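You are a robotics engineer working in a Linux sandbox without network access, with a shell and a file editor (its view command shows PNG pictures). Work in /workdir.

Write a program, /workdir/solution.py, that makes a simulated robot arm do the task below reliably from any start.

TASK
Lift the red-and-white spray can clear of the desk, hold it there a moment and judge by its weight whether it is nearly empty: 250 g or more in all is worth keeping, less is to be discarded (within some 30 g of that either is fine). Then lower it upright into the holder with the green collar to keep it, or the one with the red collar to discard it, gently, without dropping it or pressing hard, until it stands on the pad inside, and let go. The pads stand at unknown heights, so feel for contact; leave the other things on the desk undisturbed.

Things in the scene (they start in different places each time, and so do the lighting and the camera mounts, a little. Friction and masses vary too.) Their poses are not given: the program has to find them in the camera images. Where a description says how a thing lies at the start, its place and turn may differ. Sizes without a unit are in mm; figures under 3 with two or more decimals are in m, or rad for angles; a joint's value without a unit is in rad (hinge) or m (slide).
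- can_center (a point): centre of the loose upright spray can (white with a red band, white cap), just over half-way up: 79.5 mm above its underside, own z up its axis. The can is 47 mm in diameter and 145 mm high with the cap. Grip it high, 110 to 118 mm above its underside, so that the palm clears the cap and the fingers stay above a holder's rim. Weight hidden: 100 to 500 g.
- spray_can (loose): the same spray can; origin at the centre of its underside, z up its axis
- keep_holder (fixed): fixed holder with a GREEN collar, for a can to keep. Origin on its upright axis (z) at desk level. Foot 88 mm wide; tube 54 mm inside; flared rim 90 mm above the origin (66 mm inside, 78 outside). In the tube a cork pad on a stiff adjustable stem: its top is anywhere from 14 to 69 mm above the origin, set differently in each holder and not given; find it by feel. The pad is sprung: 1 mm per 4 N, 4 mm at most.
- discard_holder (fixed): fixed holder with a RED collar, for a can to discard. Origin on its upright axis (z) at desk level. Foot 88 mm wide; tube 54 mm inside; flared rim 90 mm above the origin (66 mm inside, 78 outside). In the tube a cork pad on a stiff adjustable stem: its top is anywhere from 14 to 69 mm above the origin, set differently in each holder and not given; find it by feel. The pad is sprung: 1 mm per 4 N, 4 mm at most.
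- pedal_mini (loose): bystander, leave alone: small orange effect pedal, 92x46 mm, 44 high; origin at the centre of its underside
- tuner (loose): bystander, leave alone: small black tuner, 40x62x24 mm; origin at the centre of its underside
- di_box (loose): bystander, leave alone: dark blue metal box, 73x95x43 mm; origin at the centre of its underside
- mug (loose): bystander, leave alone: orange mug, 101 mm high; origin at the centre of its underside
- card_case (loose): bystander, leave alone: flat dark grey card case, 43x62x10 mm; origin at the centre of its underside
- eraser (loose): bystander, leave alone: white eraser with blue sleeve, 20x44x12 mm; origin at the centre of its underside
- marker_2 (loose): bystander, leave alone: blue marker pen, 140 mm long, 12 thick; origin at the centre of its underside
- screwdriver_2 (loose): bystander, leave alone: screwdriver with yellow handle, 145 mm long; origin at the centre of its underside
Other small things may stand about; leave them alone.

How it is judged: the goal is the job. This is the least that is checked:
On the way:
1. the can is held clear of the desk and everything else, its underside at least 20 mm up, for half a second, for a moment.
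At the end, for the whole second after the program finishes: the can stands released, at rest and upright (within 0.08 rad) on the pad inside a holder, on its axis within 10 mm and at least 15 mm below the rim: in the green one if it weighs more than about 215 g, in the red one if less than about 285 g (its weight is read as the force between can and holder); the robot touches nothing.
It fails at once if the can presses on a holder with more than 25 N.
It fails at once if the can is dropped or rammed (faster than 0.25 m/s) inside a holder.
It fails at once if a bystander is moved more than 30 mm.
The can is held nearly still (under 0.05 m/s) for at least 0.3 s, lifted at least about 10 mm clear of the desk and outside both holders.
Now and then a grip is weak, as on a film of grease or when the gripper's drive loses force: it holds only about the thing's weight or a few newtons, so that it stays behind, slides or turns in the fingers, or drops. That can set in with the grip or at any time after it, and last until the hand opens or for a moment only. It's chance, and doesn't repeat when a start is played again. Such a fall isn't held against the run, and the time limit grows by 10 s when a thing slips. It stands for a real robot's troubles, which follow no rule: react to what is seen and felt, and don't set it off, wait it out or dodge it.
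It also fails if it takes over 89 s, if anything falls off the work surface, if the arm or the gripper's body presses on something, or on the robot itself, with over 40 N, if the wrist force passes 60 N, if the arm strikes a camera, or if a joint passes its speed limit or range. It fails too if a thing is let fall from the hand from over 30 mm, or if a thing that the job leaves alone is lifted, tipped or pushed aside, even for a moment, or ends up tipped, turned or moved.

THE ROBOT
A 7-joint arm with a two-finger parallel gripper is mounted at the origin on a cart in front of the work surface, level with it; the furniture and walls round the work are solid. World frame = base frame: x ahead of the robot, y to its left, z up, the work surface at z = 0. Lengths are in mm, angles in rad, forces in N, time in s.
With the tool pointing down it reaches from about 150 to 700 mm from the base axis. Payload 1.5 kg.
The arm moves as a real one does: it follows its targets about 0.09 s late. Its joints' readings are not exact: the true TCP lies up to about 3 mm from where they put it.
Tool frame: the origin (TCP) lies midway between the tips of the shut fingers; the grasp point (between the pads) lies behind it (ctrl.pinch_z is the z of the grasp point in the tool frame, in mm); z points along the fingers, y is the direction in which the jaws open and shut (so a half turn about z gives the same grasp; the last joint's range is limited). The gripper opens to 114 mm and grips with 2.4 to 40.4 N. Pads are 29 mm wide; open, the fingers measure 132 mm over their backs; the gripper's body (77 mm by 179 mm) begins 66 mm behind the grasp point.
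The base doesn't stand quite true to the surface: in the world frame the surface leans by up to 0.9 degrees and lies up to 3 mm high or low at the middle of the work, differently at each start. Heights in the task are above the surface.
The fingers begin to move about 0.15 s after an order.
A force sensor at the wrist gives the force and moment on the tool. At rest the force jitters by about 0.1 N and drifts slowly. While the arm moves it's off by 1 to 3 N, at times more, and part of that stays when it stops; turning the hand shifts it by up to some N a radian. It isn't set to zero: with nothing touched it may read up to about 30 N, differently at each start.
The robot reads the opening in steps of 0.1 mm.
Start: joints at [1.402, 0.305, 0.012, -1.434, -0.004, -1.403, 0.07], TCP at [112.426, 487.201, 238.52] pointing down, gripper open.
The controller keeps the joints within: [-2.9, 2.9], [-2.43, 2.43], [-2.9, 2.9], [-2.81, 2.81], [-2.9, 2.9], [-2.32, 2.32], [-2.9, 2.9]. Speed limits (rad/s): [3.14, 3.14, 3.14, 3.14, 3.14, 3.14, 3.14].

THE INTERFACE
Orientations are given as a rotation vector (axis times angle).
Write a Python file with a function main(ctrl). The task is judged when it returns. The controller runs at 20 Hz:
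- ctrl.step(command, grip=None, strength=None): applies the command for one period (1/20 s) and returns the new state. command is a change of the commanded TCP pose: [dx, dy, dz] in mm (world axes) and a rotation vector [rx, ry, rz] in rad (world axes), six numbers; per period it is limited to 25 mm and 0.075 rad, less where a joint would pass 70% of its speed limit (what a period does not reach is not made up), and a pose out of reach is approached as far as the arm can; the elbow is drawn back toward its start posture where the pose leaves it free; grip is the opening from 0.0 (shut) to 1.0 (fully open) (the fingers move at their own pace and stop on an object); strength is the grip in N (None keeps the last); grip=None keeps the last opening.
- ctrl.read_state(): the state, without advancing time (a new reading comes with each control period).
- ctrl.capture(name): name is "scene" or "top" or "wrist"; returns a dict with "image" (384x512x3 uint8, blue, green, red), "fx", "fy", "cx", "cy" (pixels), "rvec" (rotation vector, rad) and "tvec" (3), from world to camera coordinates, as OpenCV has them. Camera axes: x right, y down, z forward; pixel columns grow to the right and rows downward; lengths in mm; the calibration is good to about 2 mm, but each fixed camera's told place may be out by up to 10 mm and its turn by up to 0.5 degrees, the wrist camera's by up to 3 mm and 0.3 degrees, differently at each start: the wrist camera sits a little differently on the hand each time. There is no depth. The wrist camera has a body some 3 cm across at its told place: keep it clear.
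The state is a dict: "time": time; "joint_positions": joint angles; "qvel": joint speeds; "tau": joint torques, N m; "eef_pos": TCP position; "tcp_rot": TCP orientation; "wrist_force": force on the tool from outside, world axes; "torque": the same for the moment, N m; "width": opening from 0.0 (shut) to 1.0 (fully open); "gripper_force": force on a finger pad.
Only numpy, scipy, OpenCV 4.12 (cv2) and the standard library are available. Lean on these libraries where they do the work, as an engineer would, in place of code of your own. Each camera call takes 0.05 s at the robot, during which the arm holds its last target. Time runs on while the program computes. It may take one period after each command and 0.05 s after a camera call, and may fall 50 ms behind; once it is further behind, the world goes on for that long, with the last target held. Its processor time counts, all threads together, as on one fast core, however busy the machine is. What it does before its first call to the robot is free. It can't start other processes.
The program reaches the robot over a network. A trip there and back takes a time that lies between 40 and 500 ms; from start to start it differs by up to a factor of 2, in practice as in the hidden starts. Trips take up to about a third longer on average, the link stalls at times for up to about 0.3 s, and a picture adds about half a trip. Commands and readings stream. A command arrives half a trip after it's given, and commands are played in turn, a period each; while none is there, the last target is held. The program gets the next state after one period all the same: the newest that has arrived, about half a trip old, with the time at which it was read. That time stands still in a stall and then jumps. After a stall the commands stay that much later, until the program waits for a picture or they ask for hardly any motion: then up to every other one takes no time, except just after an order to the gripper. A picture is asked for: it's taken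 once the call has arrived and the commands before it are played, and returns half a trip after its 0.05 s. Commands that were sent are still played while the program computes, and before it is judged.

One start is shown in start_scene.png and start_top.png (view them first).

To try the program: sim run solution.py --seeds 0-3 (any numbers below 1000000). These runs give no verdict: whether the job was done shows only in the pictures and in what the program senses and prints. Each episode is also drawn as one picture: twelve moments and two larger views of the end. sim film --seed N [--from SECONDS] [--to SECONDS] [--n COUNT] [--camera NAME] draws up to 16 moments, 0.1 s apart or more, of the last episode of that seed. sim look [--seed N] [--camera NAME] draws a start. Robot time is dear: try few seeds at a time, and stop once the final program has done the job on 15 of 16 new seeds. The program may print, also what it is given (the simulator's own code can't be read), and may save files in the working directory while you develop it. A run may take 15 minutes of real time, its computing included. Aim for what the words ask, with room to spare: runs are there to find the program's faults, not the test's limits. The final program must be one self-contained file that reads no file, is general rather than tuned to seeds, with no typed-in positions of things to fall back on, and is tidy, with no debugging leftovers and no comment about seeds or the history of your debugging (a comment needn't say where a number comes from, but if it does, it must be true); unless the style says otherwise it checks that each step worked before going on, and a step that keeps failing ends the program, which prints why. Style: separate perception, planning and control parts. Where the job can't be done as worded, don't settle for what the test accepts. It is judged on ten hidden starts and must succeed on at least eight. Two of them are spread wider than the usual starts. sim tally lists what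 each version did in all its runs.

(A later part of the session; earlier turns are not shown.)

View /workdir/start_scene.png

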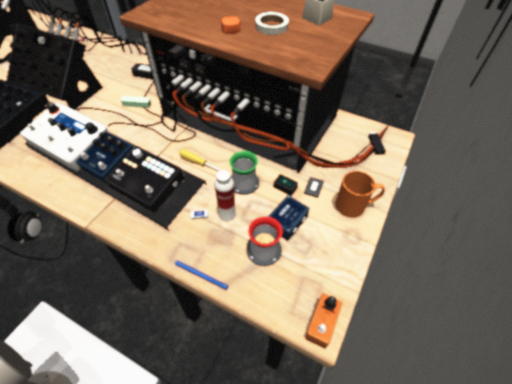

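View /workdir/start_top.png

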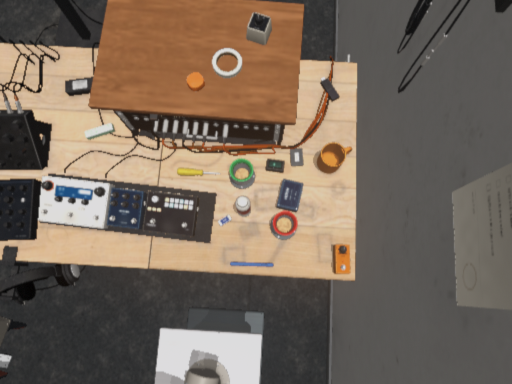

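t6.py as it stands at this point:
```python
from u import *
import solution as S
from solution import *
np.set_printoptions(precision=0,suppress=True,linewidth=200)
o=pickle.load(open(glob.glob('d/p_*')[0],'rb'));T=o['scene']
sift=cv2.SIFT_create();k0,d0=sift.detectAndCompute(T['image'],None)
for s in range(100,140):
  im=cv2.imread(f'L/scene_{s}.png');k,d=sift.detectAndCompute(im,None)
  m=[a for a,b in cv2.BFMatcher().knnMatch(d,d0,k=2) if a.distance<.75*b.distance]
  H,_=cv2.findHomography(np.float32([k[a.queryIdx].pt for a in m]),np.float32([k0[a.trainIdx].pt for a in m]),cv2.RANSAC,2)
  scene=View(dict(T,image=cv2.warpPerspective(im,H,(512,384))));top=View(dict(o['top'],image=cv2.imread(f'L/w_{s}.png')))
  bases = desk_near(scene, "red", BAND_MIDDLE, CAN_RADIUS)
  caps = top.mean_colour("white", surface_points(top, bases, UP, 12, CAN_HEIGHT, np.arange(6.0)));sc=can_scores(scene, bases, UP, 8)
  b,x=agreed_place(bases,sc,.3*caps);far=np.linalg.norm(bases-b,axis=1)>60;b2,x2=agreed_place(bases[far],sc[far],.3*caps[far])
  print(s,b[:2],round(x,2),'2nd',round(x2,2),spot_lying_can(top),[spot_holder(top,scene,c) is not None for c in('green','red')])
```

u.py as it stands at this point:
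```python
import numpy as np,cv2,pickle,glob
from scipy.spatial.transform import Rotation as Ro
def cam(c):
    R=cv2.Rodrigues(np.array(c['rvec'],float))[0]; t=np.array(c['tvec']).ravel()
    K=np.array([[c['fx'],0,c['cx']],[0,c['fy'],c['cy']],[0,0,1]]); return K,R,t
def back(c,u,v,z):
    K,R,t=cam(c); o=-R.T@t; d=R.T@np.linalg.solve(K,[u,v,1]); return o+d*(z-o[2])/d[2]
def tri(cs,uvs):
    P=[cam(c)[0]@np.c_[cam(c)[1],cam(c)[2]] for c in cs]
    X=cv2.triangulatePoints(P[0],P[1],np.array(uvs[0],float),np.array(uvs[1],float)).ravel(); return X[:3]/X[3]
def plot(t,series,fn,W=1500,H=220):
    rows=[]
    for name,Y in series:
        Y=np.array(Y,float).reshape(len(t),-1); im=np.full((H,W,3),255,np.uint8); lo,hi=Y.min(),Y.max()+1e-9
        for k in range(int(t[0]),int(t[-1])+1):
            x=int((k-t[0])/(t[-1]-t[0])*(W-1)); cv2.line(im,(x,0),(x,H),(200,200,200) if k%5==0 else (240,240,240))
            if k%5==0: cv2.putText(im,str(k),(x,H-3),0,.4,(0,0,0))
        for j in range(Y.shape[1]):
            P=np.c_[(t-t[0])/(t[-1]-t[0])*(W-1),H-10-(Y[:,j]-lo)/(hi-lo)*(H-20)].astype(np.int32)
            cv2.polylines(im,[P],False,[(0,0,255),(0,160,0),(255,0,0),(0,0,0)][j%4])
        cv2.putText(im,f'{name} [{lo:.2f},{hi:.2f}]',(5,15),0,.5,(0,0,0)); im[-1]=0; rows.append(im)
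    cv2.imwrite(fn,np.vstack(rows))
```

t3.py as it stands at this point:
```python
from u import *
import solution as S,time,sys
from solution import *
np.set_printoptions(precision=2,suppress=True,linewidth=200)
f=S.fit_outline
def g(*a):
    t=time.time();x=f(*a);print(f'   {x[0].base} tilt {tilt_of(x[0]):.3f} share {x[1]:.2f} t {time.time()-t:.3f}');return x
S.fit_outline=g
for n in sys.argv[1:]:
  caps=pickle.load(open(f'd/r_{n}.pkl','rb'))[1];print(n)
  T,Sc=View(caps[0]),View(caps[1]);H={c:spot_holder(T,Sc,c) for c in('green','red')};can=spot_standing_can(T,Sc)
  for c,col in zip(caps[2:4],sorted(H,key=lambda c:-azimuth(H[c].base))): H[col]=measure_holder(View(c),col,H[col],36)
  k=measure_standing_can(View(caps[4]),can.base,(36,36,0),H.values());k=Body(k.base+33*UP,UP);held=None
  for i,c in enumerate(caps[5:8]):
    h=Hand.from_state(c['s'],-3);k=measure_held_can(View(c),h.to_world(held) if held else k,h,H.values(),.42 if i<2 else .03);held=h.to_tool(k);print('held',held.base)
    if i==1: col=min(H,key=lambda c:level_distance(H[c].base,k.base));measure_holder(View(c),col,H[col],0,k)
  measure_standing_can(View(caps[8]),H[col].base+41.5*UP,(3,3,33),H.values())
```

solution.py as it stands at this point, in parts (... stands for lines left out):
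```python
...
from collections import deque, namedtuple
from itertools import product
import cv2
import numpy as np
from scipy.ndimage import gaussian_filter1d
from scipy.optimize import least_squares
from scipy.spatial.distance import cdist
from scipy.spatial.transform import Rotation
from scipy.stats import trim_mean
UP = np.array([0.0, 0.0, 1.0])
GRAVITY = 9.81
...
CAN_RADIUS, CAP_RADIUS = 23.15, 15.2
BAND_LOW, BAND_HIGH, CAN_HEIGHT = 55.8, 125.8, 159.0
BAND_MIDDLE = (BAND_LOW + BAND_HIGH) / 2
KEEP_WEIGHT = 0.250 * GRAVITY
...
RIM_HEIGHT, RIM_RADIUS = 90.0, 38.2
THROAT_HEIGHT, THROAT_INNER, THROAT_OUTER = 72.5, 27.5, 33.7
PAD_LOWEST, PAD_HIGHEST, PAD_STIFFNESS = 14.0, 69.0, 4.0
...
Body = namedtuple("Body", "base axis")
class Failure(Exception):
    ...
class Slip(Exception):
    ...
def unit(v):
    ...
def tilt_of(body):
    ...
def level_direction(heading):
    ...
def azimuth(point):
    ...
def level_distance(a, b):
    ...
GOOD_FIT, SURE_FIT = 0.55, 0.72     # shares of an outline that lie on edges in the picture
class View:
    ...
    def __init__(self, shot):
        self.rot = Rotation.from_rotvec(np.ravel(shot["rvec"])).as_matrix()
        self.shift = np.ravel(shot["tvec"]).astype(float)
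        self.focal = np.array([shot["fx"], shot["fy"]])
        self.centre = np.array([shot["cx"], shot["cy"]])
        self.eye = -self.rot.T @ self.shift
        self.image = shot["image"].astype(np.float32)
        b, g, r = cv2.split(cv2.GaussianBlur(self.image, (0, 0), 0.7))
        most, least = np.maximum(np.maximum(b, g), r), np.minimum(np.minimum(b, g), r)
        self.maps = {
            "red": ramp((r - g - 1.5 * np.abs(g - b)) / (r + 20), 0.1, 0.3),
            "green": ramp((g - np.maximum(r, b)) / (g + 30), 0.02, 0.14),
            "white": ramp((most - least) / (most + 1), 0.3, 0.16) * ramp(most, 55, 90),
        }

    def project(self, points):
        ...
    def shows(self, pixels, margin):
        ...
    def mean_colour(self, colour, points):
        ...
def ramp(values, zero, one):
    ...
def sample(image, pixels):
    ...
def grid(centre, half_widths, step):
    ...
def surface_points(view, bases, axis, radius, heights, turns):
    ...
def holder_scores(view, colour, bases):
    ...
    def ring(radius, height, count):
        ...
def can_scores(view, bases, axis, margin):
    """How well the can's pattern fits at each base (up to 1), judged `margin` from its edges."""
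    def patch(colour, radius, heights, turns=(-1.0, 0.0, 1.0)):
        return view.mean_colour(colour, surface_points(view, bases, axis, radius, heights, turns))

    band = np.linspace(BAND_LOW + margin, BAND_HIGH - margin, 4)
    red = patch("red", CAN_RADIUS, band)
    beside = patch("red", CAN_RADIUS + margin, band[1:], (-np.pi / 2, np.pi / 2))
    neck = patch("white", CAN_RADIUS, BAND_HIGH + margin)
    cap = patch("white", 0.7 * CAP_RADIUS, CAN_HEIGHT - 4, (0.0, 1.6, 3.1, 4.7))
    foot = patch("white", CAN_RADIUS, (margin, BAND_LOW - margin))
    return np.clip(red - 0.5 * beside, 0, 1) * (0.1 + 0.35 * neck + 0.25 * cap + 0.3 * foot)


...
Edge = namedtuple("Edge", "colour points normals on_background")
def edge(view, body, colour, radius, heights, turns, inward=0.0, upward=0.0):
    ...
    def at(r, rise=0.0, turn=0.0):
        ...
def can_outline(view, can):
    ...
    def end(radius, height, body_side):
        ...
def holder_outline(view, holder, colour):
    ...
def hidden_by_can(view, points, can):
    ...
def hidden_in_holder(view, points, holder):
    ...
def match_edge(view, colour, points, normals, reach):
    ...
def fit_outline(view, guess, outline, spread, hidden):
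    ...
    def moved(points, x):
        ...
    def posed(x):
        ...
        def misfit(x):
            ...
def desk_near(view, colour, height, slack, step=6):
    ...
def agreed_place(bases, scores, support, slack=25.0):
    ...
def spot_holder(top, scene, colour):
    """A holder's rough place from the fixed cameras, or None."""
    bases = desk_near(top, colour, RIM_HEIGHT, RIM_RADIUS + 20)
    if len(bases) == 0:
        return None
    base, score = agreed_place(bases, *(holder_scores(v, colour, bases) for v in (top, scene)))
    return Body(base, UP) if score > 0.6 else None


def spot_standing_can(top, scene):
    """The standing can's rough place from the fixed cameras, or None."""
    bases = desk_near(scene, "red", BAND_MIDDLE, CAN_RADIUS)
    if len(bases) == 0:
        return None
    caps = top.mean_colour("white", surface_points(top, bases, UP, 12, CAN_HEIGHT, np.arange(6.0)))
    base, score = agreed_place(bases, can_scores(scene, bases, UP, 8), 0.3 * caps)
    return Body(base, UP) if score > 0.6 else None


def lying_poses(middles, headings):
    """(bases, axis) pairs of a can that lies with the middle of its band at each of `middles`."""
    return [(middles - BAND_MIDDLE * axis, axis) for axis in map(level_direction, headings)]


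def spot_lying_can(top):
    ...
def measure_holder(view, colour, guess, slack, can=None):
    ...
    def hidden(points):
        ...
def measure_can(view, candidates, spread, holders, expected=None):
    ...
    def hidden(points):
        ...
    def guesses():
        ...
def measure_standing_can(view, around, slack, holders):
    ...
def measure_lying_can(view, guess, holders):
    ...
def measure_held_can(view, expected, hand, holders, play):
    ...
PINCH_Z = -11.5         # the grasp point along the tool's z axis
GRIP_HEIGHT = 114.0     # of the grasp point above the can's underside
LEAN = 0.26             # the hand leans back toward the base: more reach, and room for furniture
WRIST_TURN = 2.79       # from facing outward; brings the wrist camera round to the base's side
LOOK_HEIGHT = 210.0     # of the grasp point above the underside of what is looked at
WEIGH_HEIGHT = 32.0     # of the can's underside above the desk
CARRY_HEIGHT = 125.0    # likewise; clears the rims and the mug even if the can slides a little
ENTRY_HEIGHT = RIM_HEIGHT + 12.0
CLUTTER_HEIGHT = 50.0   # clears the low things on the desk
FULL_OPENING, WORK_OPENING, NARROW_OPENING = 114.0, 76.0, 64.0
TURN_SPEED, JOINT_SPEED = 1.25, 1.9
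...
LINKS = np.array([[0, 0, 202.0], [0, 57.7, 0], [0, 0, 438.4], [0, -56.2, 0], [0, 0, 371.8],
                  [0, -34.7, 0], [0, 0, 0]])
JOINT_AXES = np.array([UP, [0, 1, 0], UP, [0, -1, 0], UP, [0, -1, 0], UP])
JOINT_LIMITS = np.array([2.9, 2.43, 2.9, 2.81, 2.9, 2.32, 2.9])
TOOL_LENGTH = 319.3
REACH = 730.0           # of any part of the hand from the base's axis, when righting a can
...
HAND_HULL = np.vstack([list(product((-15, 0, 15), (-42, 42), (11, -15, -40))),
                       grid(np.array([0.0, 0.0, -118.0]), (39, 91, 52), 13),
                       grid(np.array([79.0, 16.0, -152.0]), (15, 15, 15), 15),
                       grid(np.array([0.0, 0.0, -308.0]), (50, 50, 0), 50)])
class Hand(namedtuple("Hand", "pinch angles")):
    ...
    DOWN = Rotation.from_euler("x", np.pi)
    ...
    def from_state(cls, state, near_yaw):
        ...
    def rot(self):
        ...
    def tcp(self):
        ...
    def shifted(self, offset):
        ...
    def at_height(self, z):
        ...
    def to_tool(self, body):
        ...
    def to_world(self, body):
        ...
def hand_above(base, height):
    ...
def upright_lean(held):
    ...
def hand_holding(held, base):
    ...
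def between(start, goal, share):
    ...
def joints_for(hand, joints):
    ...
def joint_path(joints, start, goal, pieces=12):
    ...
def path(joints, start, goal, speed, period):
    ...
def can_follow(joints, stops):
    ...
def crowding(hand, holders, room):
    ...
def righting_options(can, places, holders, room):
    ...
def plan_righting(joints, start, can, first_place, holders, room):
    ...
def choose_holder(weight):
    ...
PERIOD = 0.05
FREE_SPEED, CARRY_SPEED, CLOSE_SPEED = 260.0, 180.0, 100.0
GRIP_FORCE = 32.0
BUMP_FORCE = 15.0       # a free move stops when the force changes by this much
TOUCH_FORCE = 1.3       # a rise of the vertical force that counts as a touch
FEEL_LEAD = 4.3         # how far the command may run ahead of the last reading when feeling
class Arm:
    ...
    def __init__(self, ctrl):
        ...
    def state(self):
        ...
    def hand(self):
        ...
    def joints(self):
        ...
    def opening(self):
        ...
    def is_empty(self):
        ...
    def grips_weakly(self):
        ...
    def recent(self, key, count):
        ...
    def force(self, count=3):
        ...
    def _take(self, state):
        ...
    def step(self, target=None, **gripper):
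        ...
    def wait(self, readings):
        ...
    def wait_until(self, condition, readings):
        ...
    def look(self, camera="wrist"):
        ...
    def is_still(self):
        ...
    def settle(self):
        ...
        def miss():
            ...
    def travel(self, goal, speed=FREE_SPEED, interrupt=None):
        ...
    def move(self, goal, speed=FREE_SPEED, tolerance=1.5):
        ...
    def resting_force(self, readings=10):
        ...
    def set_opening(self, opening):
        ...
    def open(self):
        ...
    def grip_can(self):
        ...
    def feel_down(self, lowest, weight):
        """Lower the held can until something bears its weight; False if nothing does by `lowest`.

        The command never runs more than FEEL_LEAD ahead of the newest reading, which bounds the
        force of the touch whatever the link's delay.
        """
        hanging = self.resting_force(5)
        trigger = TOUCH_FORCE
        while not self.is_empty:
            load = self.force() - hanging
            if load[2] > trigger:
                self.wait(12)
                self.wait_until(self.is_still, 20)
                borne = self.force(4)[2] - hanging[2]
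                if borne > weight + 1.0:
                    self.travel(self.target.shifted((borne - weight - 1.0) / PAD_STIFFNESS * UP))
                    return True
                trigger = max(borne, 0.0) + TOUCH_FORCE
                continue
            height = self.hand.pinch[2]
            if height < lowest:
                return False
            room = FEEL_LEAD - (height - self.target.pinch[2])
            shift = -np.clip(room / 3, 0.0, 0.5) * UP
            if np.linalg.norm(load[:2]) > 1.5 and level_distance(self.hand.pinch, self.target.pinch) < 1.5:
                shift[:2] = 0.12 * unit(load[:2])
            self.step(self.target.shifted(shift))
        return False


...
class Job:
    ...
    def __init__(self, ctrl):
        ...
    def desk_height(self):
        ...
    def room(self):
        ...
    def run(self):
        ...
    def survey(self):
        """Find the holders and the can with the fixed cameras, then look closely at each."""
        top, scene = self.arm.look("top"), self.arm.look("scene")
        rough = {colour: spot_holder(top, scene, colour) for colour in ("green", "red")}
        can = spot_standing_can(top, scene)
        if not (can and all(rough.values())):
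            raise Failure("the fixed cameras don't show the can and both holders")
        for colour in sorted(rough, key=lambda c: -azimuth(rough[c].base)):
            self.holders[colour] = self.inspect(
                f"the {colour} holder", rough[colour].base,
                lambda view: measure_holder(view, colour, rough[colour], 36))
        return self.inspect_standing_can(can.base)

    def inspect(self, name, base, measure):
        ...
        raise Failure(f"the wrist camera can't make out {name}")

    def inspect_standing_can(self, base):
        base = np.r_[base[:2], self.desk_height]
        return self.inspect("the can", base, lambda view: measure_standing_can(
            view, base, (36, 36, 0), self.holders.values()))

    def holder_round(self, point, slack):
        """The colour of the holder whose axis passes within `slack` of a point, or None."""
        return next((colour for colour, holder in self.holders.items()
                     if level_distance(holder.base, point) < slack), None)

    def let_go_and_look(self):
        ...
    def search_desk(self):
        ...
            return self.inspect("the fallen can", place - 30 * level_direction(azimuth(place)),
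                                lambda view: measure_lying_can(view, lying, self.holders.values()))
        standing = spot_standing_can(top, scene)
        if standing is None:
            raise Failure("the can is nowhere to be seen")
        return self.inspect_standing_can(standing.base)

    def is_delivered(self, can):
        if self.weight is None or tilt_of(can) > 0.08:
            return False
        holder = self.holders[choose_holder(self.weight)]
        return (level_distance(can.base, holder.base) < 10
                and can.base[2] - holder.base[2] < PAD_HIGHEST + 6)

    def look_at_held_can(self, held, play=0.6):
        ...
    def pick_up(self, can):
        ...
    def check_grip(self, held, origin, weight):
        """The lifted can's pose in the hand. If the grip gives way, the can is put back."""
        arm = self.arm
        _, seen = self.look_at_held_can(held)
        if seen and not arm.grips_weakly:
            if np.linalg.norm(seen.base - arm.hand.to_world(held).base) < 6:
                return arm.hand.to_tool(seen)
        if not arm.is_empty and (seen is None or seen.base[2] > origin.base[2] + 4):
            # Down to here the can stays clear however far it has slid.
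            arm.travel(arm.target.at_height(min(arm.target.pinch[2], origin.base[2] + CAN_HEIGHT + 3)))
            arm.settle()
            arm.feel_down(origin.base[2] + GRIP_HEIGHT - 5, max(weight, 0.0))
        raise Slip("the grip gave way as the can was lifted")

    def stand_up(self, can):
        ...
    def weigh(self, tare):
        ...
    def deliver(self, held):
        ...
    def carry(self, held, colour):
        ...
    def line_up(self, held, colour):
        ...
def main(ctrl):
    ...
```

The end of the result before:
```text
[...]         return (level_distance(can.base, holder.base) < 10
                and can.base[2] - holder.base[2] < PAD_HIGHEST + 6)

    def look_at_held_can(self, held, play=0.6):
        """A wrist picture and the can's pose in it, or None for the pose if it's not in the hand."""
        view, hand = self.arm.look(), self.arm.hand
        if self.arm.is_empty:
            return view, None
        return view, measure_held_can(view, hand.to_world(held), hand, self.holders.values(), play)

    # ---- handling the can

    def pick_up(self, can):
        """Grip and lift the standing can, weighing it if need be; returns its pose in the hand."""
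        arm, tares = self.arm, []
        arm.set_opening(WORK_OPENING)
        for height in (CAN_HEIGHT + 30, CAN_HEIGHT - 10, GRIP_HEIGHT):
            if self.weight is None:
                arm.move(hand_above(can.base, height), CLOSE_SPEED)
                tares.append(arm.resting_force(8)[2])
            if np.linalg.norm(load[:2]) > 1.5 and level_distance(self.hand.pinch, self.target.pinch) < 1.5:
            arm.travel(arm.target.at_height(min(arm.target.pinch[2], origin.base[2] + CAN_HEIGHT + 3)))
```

```bash
cd /workdir; cat >> t6.py <<'E'
  if s in (105,125,135,100,122,138,115,130):
    col=[]
    for v,z in((scene,80),(top,150)):
      c=tuple(map(float,v.project(b+z*UP)));n=70 if v is scene else 70
      cr=lambda a:cv2.resize(cv2.getRectSubPix(a,(n*2//3,n),c),(184,280),interpolation=cv2.INTER_NEAREST)
      col+=[cr(v.image.astype(np.uint8)),cr((np.dstack([v.maps['white'],v.maps['white'],np.maximum(v.maps['white'],v.maps['red'])])*255).astype(np.uint8))]
    globals().setdefault('IM',[]).append(np.vstack(col))
    print('   ',[scene.image[tuple(scene.project(p).round().astype(int)[::-1])] for p in surface_points(scene,b,UP,23,[30,75,135,159],0.)],top.image[tuple(top.project(b+150*UP).round().astype(int)[::-1])])
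cv2.imwrite('m.png',np.hstack(IM))
E
python3 t6.py | grep -B1 "^  "
```

View /workdir/m.png

```text
100 [ 414. -132.] 0.71 2nd 0.52 None [True, True]
    [array([107., 118., 126.], dtype=float32), array([24., 26., 81.], dtype=float32), array([138., 150., 160.], dtype=float32), array([112., 123., 132.], dtype=float32)] [220. 233. 236.]
--
105 [ 426. -258.] 0.54 2nd 0.31 None [True, True]
    [array([114., 124., 139.], dtype=float32), array([ 52.,  64., 110.], dtype=float32), array([184., 196., 207.], dtype=float32), array([134., 144., 157.], dtype=float32)] [232. 237. 237.]
--
115 [ 444. -228.] 0.63 2nd 0.43 None [True, True]
    [array([122., 133., 145.], dtype=float32), array([ 45.,  56., 111.], dtype=float32), array([214., 227., 232.], dtype=float32), array([150., 159., 168.], dtype=float32)] [227. 224. 224.]
--
122 [ 534. -156.] 0.79 2nd 0.6 None [True, True]
    [array([128., 138., 146.], dtype=float32), array([24., 25., 94.], dtype=float32), array([178., 191., 203.], dtype=float32), array([129., 138., 147.], dtype=float32)] [205. 215. 222.]
--
125 [ 444. -234.] 0.5 2nd 0.26 None [True, True]
    [array([105., 120., 138.], dtype=float32), array([ 40.,  52., 103.], dtype=float32), array([201., 221., 232.], dtype=float32), array([144., 160., 172.], dtype=float32)] [225. 229. 229.]
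--
130 [444. -60.] 0.62 2nd 0.44 None [True, True]
    [array([170., 181., 196.], dtype=float32), array([ 63.,  75., 136.], dtype=float32), array([185., 194., 206.], dtype=float32), array([167., 177., 187.], dtype=float32)] [235. 235. 235.]
--
135 [ 432. -360.] 0.62 2nd 0.23 None [True, True]
    [array([148., 170., 194.], dtype=float32), array([ 52.,  67., 152.], dtype=float32), array([199., 221., 236.], dtype=float32), array([166., 188., 210.], dtype=float32)] [198. 214. 223.]
--
138 [ 546. -282.] 0.83 2nd 0.63 None [True, True]
    [array([187., 196., 204.], dtype=float32), array([ 32.,  35., 128.], dtype=float32), array([220., 227., 234.], dtype=float32), array([210., 218., 225.], dtype=float32)] [222. 230. 235.]
```

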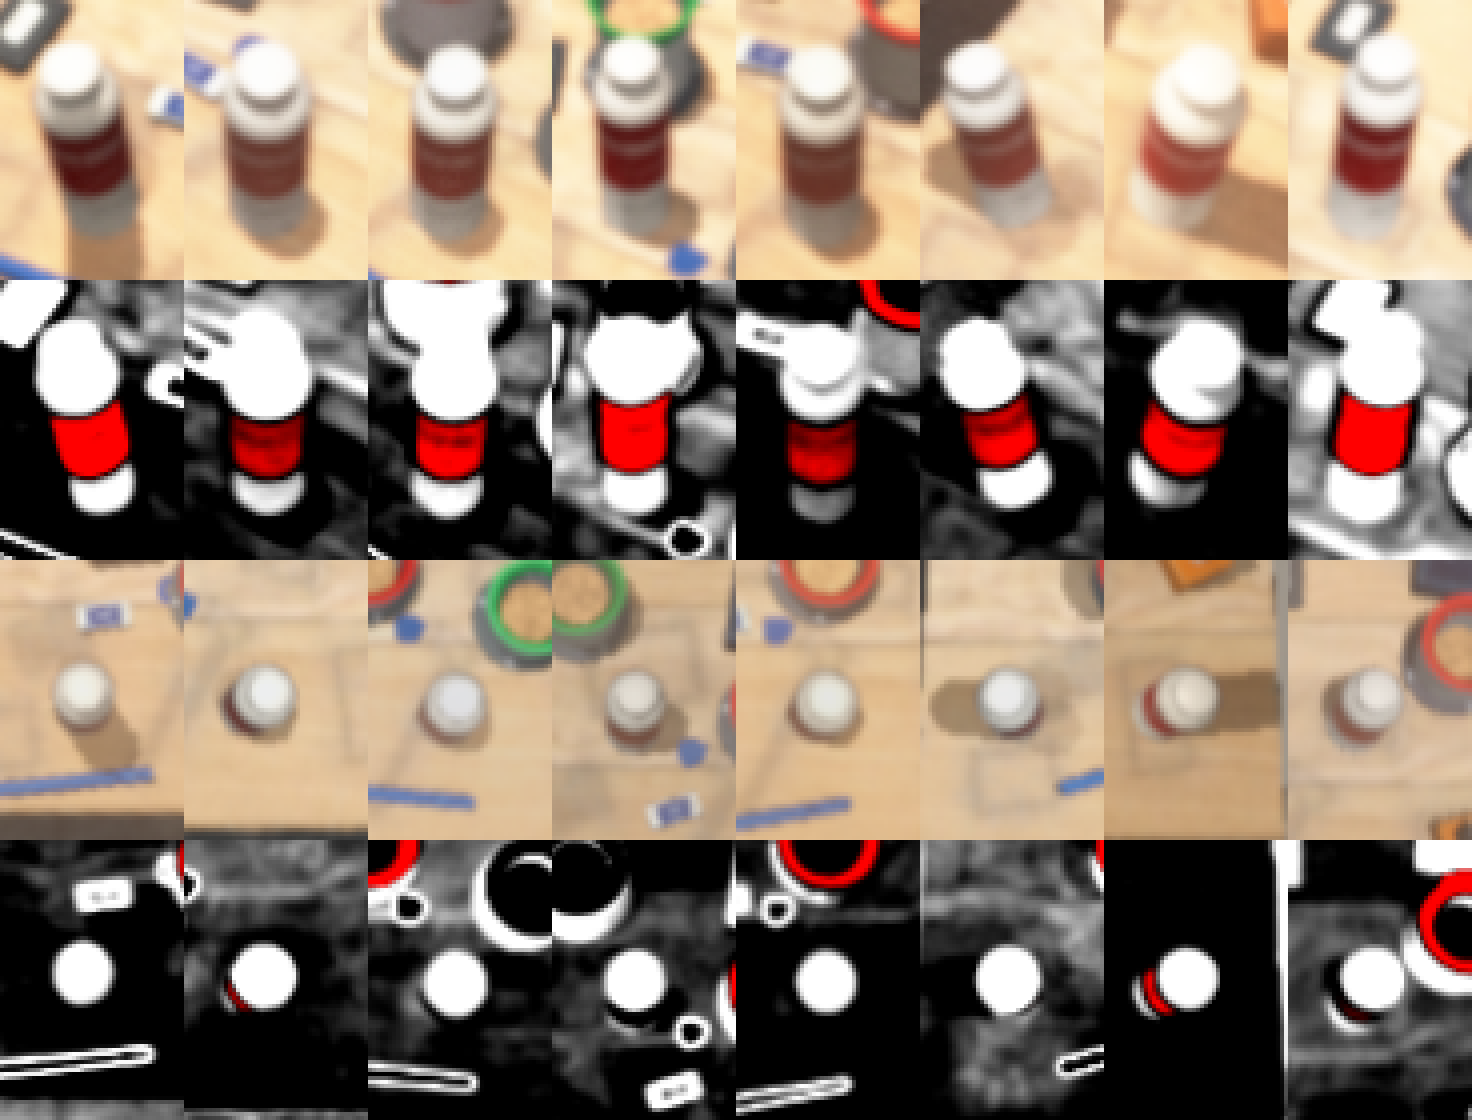

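```bash
cd /workdir; python3 - <<'E'
s=open('solution.py').read()
def sub(a,b):
    global s
    assert a in s,a
    s=s.replace(a,b)
def rep(a,b,new):
    global s
    i=s.index(a);j=s.index(b,i);s=s[:i]+new+s[j:]
sub('''        b, g, r = cv2.split(cv2.GaussianBlur(self.image, (0, 0), 0.7))
''','''        smooth = cv2.GaussianBlur(self.image, (0, 0), 0.7)
        haze = np.percentile(smooth[::4, ::4], 1, axis=(0, 1)).astype(np.float32)
        b, g, r = cv2.split(np.maximum(smooth - 0.8 * haze, 0))
''')
sub("(r + 20), 0.1, 0.3)","(r + 20), 0.08, 0.26)")
sub("ramp(most, 55, 90)","ramp(most, 45, 80)")
sub("CAN_RADIUS, BAND_HIGH + margin)","CAN_RADIUS, BAND_HIGH + 1.5 * margin)")
sub("(margin, BAND_LOW - margin)","(margin, BAND_LOW - 1.5 * margin)")
rep("def spot_standing_can","def lying_poses",'''def spot_standing_can(top, scene, holders):
    """The likeliest rough places of the standing can, from the fixed cameras; the best first."""
    bases = desk_near(scene, "red", BAND_MIDDLE, CAN_RADIUS)
    bases = bases[cdist(bases[:, :2], [holder.base[:2] for holder in holders]).min(axis=1) > 50]
    if len(bases) == 0:
        return []

    def white_ring(radius):
        turns = np.linspace(0, 2 * np.pi, 8, endpoint=False)
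        return top.mean_colour("white", surface_points(top, bases, UP, radius, CAN_HEIGHT - 10, turns))

    scores, caps = can_scores(scene, bases, UP, 8), 0.4 * (white_ring(12) - white_ring(40))
    places = []
    for _ in range(3):
        base, score = agreed_place(bases, scores, caps)
        if score < 0.45:
            break
        places.append(base)
        scores = np.where(np.linalg.norm(bases - base, axis=1) < 60, -1.0, scores)
    return places


''')
rep("        can = spot_standing_can(top, scene)\n        if not (can","    def holder_round",'''        for colour in rough:
            if rough[colour] is None:
                raise Failure(f"the fixed cameras don't show the {colour} holder")
        for colour in sorted(rough, key=lambda c: -azimuth(rough[c].base)):
            holder = self.inspect(rough[colour].base,
                                  lambda view: measure_holder(view, colour, rough[colour], 36))
            if holder is None:
                raise Failure(f"the wrist camera can't make out the {colour} holder")
            self.holders[colour] = holder
        return self.find_standing_can(top, scene)

    def inspect(self, base, measure):
        """Measure a thing with the wrist camera, from a second viewpoint if need be; or None."""
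        for offset in ([0, 0, 0], [-35, 20, 10]):
            self.arm.move(hand_above(base + offset, LOOK_HEIGHT), tolerance=12)
            body = measure(self.arm.look())
            if body:
                return body
        return None

    def find_standing_can(self, top, scene):
        holders = self.holders.values()
        for place in spot_standing_can(top, scene, holders):
            base = place + self.desk_height * UP
            can = self.inspect(base, lambda view: measure_standing_can(view, base, (36, 36, 0), holders))
            if can:
                return can
        raise Failure("the can is nowhere to be seen")

''')
rep("        if lying:\n","    def is_delivered",'''        if lying is None:
            return self.find_standing_can(top, scene)
        lying = Body(lying.base + self.desk_height * UP, lying.axis)
        place = lying.base + BAND_MIDDLE * lying.axis - CAN_RADIUS * UP
        can = self.inspect(place - 30 * level_direction(azimuth(place)),
                           lambda view: measure_lying_can(view, lying, self.holders.values()))
        return can or self.find_standing_can(top, scene)

''')
sub('''            if np.linalg.norm(load[:2]) > 1.5 and level_distance(self.hand.pinch, self.target.pinch) < 1.5:
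                shift[:2] = 0.12 * unit(load[:2])
''','''            aside = level_distance(self.hand.pinch, self.target.pinch)
            if np.linalg.norm(load[:2]) > 1.5 and aside < 1.5:
                shift[:2] = 0.12 * unit(load[:2])       # give way to the holder's wall
''')
sub('''            # Down to here the can stays clear however far it has slid.
            arm.travel(arm.target.at_height(min(arm.target.pinch[2], origin.base[2] + CAN_HEIGHT + 3)))
''','''            clear = origin.base[2] + CAN_HEIGHT + 3     # however far the can has slid
            arm.travel(arm.target.at_height(min(arm.target.pinch[2], clear)), CARRY_SPEED)
''')
open('solution.py','w').write(s)
t=open('t6.py').read()
t=t[:t.index("  bases = desk_near")]+'''  Hs=[spot_holder(top,scene,c) for c in('green','red')];L=[];f=agreed_place
  def g(*a):
    r=f(*a);L.append(round(float(r[1]),2));return r
  S.agreed_place=g;P=spot_standing_can(top,scene,Hs);[spot_holder(top,scene,c) for c in('green','red')];S.agreed_place=f
  print(s,P[0][:2],L,spot_lying_can(top))
'''
open('t6.py','w').write(t)
E
python3 t6.py; sed -i 's/can=spot_standing_can(T,Sc)/can=Body(spot_standing_can(T,Sc,H.values())[0],UP)/' t3.py; python3 t3.py 2191406 2189322 2192171 2191958 2192276 2192201| grep -v held | awk '{printf "%s ", ($0~/share/)? $(NF-2) : "\n"$0}'
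python3 -c "
from u import *
from solution import *
for f in ('2207822','2203363','2200521'): c=pickle.load(open(f'd/r_{f}.pkl','rb'))[1];g=spot_lying_can(View(c[-3]));print(measure_lying_can(View(c[-1]),g,[Body(np.zeros(3),UP)]))"
```

```text
100 [ 414. -132.] [0.85, 0.39, 1.87, 1.98] None
101 [ 528. -108.] [0.87, 0.29, 1.98, 1.92] None
102 [ 462. -168.] [0.85, 0.35, 1.98, 1.99] None
103 [ 534. -192.] [0.79, 0.32, 1.99, 1.97] None
104 [ 492. -102.] [0.88, 0.32, 1.92, 1.97] None
105 [ 426. -258.] [0.7, 0.28, 1.96, 1.91] None
106 [462. -54.] [1.08, 0.31, 1.98, 1.81] None
107 [ 486. -174.] [0.89, 0.36, 1.98, 1.91] None
108 [456. -66.] [0.87, 0.29, 1.88, 1.95] None
109 [ 558. -144.] [0.83, 0.29, 1.84, 1.84] None
110 [ 396. -354.] [0.92, 0.3, 1.96, 1.98] None
111 [ 426. -228.] [1.05, 0.38, 1.93, 1.9] None
112 [ 492. -108.] [0.83, 0.3, 1.9, 1.91] None
113 [ 378. -300.] [0.86, 0.34, 1.96, 1.91] None
114 [ 510. -132.] [0.87, 0.3, 2.0, 1.78] None
115 [ 444. -228.] [0.74, 0.32, 1.97, 1.85] None
116 [426. -60.] [0.89, 0.31, 1.67, 1.85] None
117 [ 498. -372.] [1.0, 0.33, 1.92, 1.97] None
118 [462. -42.] [0.86, 0.32, 2.0, 1.89] None
119 [ 576. -174.] [1.01, 0.38, 1.96, 1.92] None
120 [ 456. -306.] [0.82, 0.32, 1.86, 1.86] None
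121 [516. -96.] [1.0, 0.35, 1.92, 1.88] None
122 [ 534. -156.] [0.85, 0.49, 0.3, 1.69, 1.95] None
123 [ 522. -120.] [0.93, 0.31, 1.96, 1.87] None
124 [432.   0.] [1.08, 0.31, 1.97, 1.96] None
125 [ 444. -240.] [0.73, 0.29, 1.85, 1.93] None
126 [ 468. -162.] [0.89, 0.3, 1.92, 1.96] None
127 [444. -66.] [0.93, 0.31, 1.96, 1.99] None
128 [ 552. -168.] [0.91, 0.33, 1.99, 1.93] None
129 [ 414. -192.] [0.99, 0.29, 1.94, 2.0] None
130 [444. -60.] [0.7, 0.33, 1.86, 1.98] None
131 [480. -42.] [0.9, 0.28, 1.91, 1.98] None
132 [ 540. -138.] [0.9, 0.34, 1.89, 1.97] None
133 [ 414. -198.] [1.03, 0.3, 1.95, 1.98] None
134 [ 546. -246.] [1.01, 0.33, 1.84, 1.95] None
135 [ 432. -354.] [0.78, 0.28, 1.87, 1.84] None
136 [ 432. -180.] [0.95, 0.35, 1.88, 1.93] None
137 [ 450. -168.] [0.85, 0.3, 1.97, 1.86] None
138 [ 540. -276.] [0.88, 0.49, 0.28, 1.71, 1.95] None
139 [438. -54.] [0.91, 0.36, 1.99, 1.92] None

2191406 0.91 0.95 0.87 0.86 0.91 0.81 0.90 0.83 
2189322 0.93 0.88 0.79 0.87 0.88 0.83 0.87 0.87 
2192171 0.92 0.88 0.87 0.85 0.90 0.85 0.85 0.74 
2191958 0.92 0.88 0.84 0.92 0.91 0.87 0.84 0.82 
2192276 0.95 0.92 0.83 0.90 0.90 0.83 0.86 0.80 
2192201 0.91 0.91 0.84 0.91 0.90 0.83 0.79 0.73 Body(base=array([ 594.51404828, -156.01372786,   18.31274123]), axis=array([ 0.98235854, -0.18149039,  0.04508807]))
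Body(base=array([ 529.46741295, -230.98926979,   17.12521921]), axis=array([0.41885678, 0.90570273, 0.06528071]))
Body(base=array([ 604.63860679, -136.46816709,   18.34926399]), axis=array([0.99625301, 0.07214905, 0.04769121]))
```

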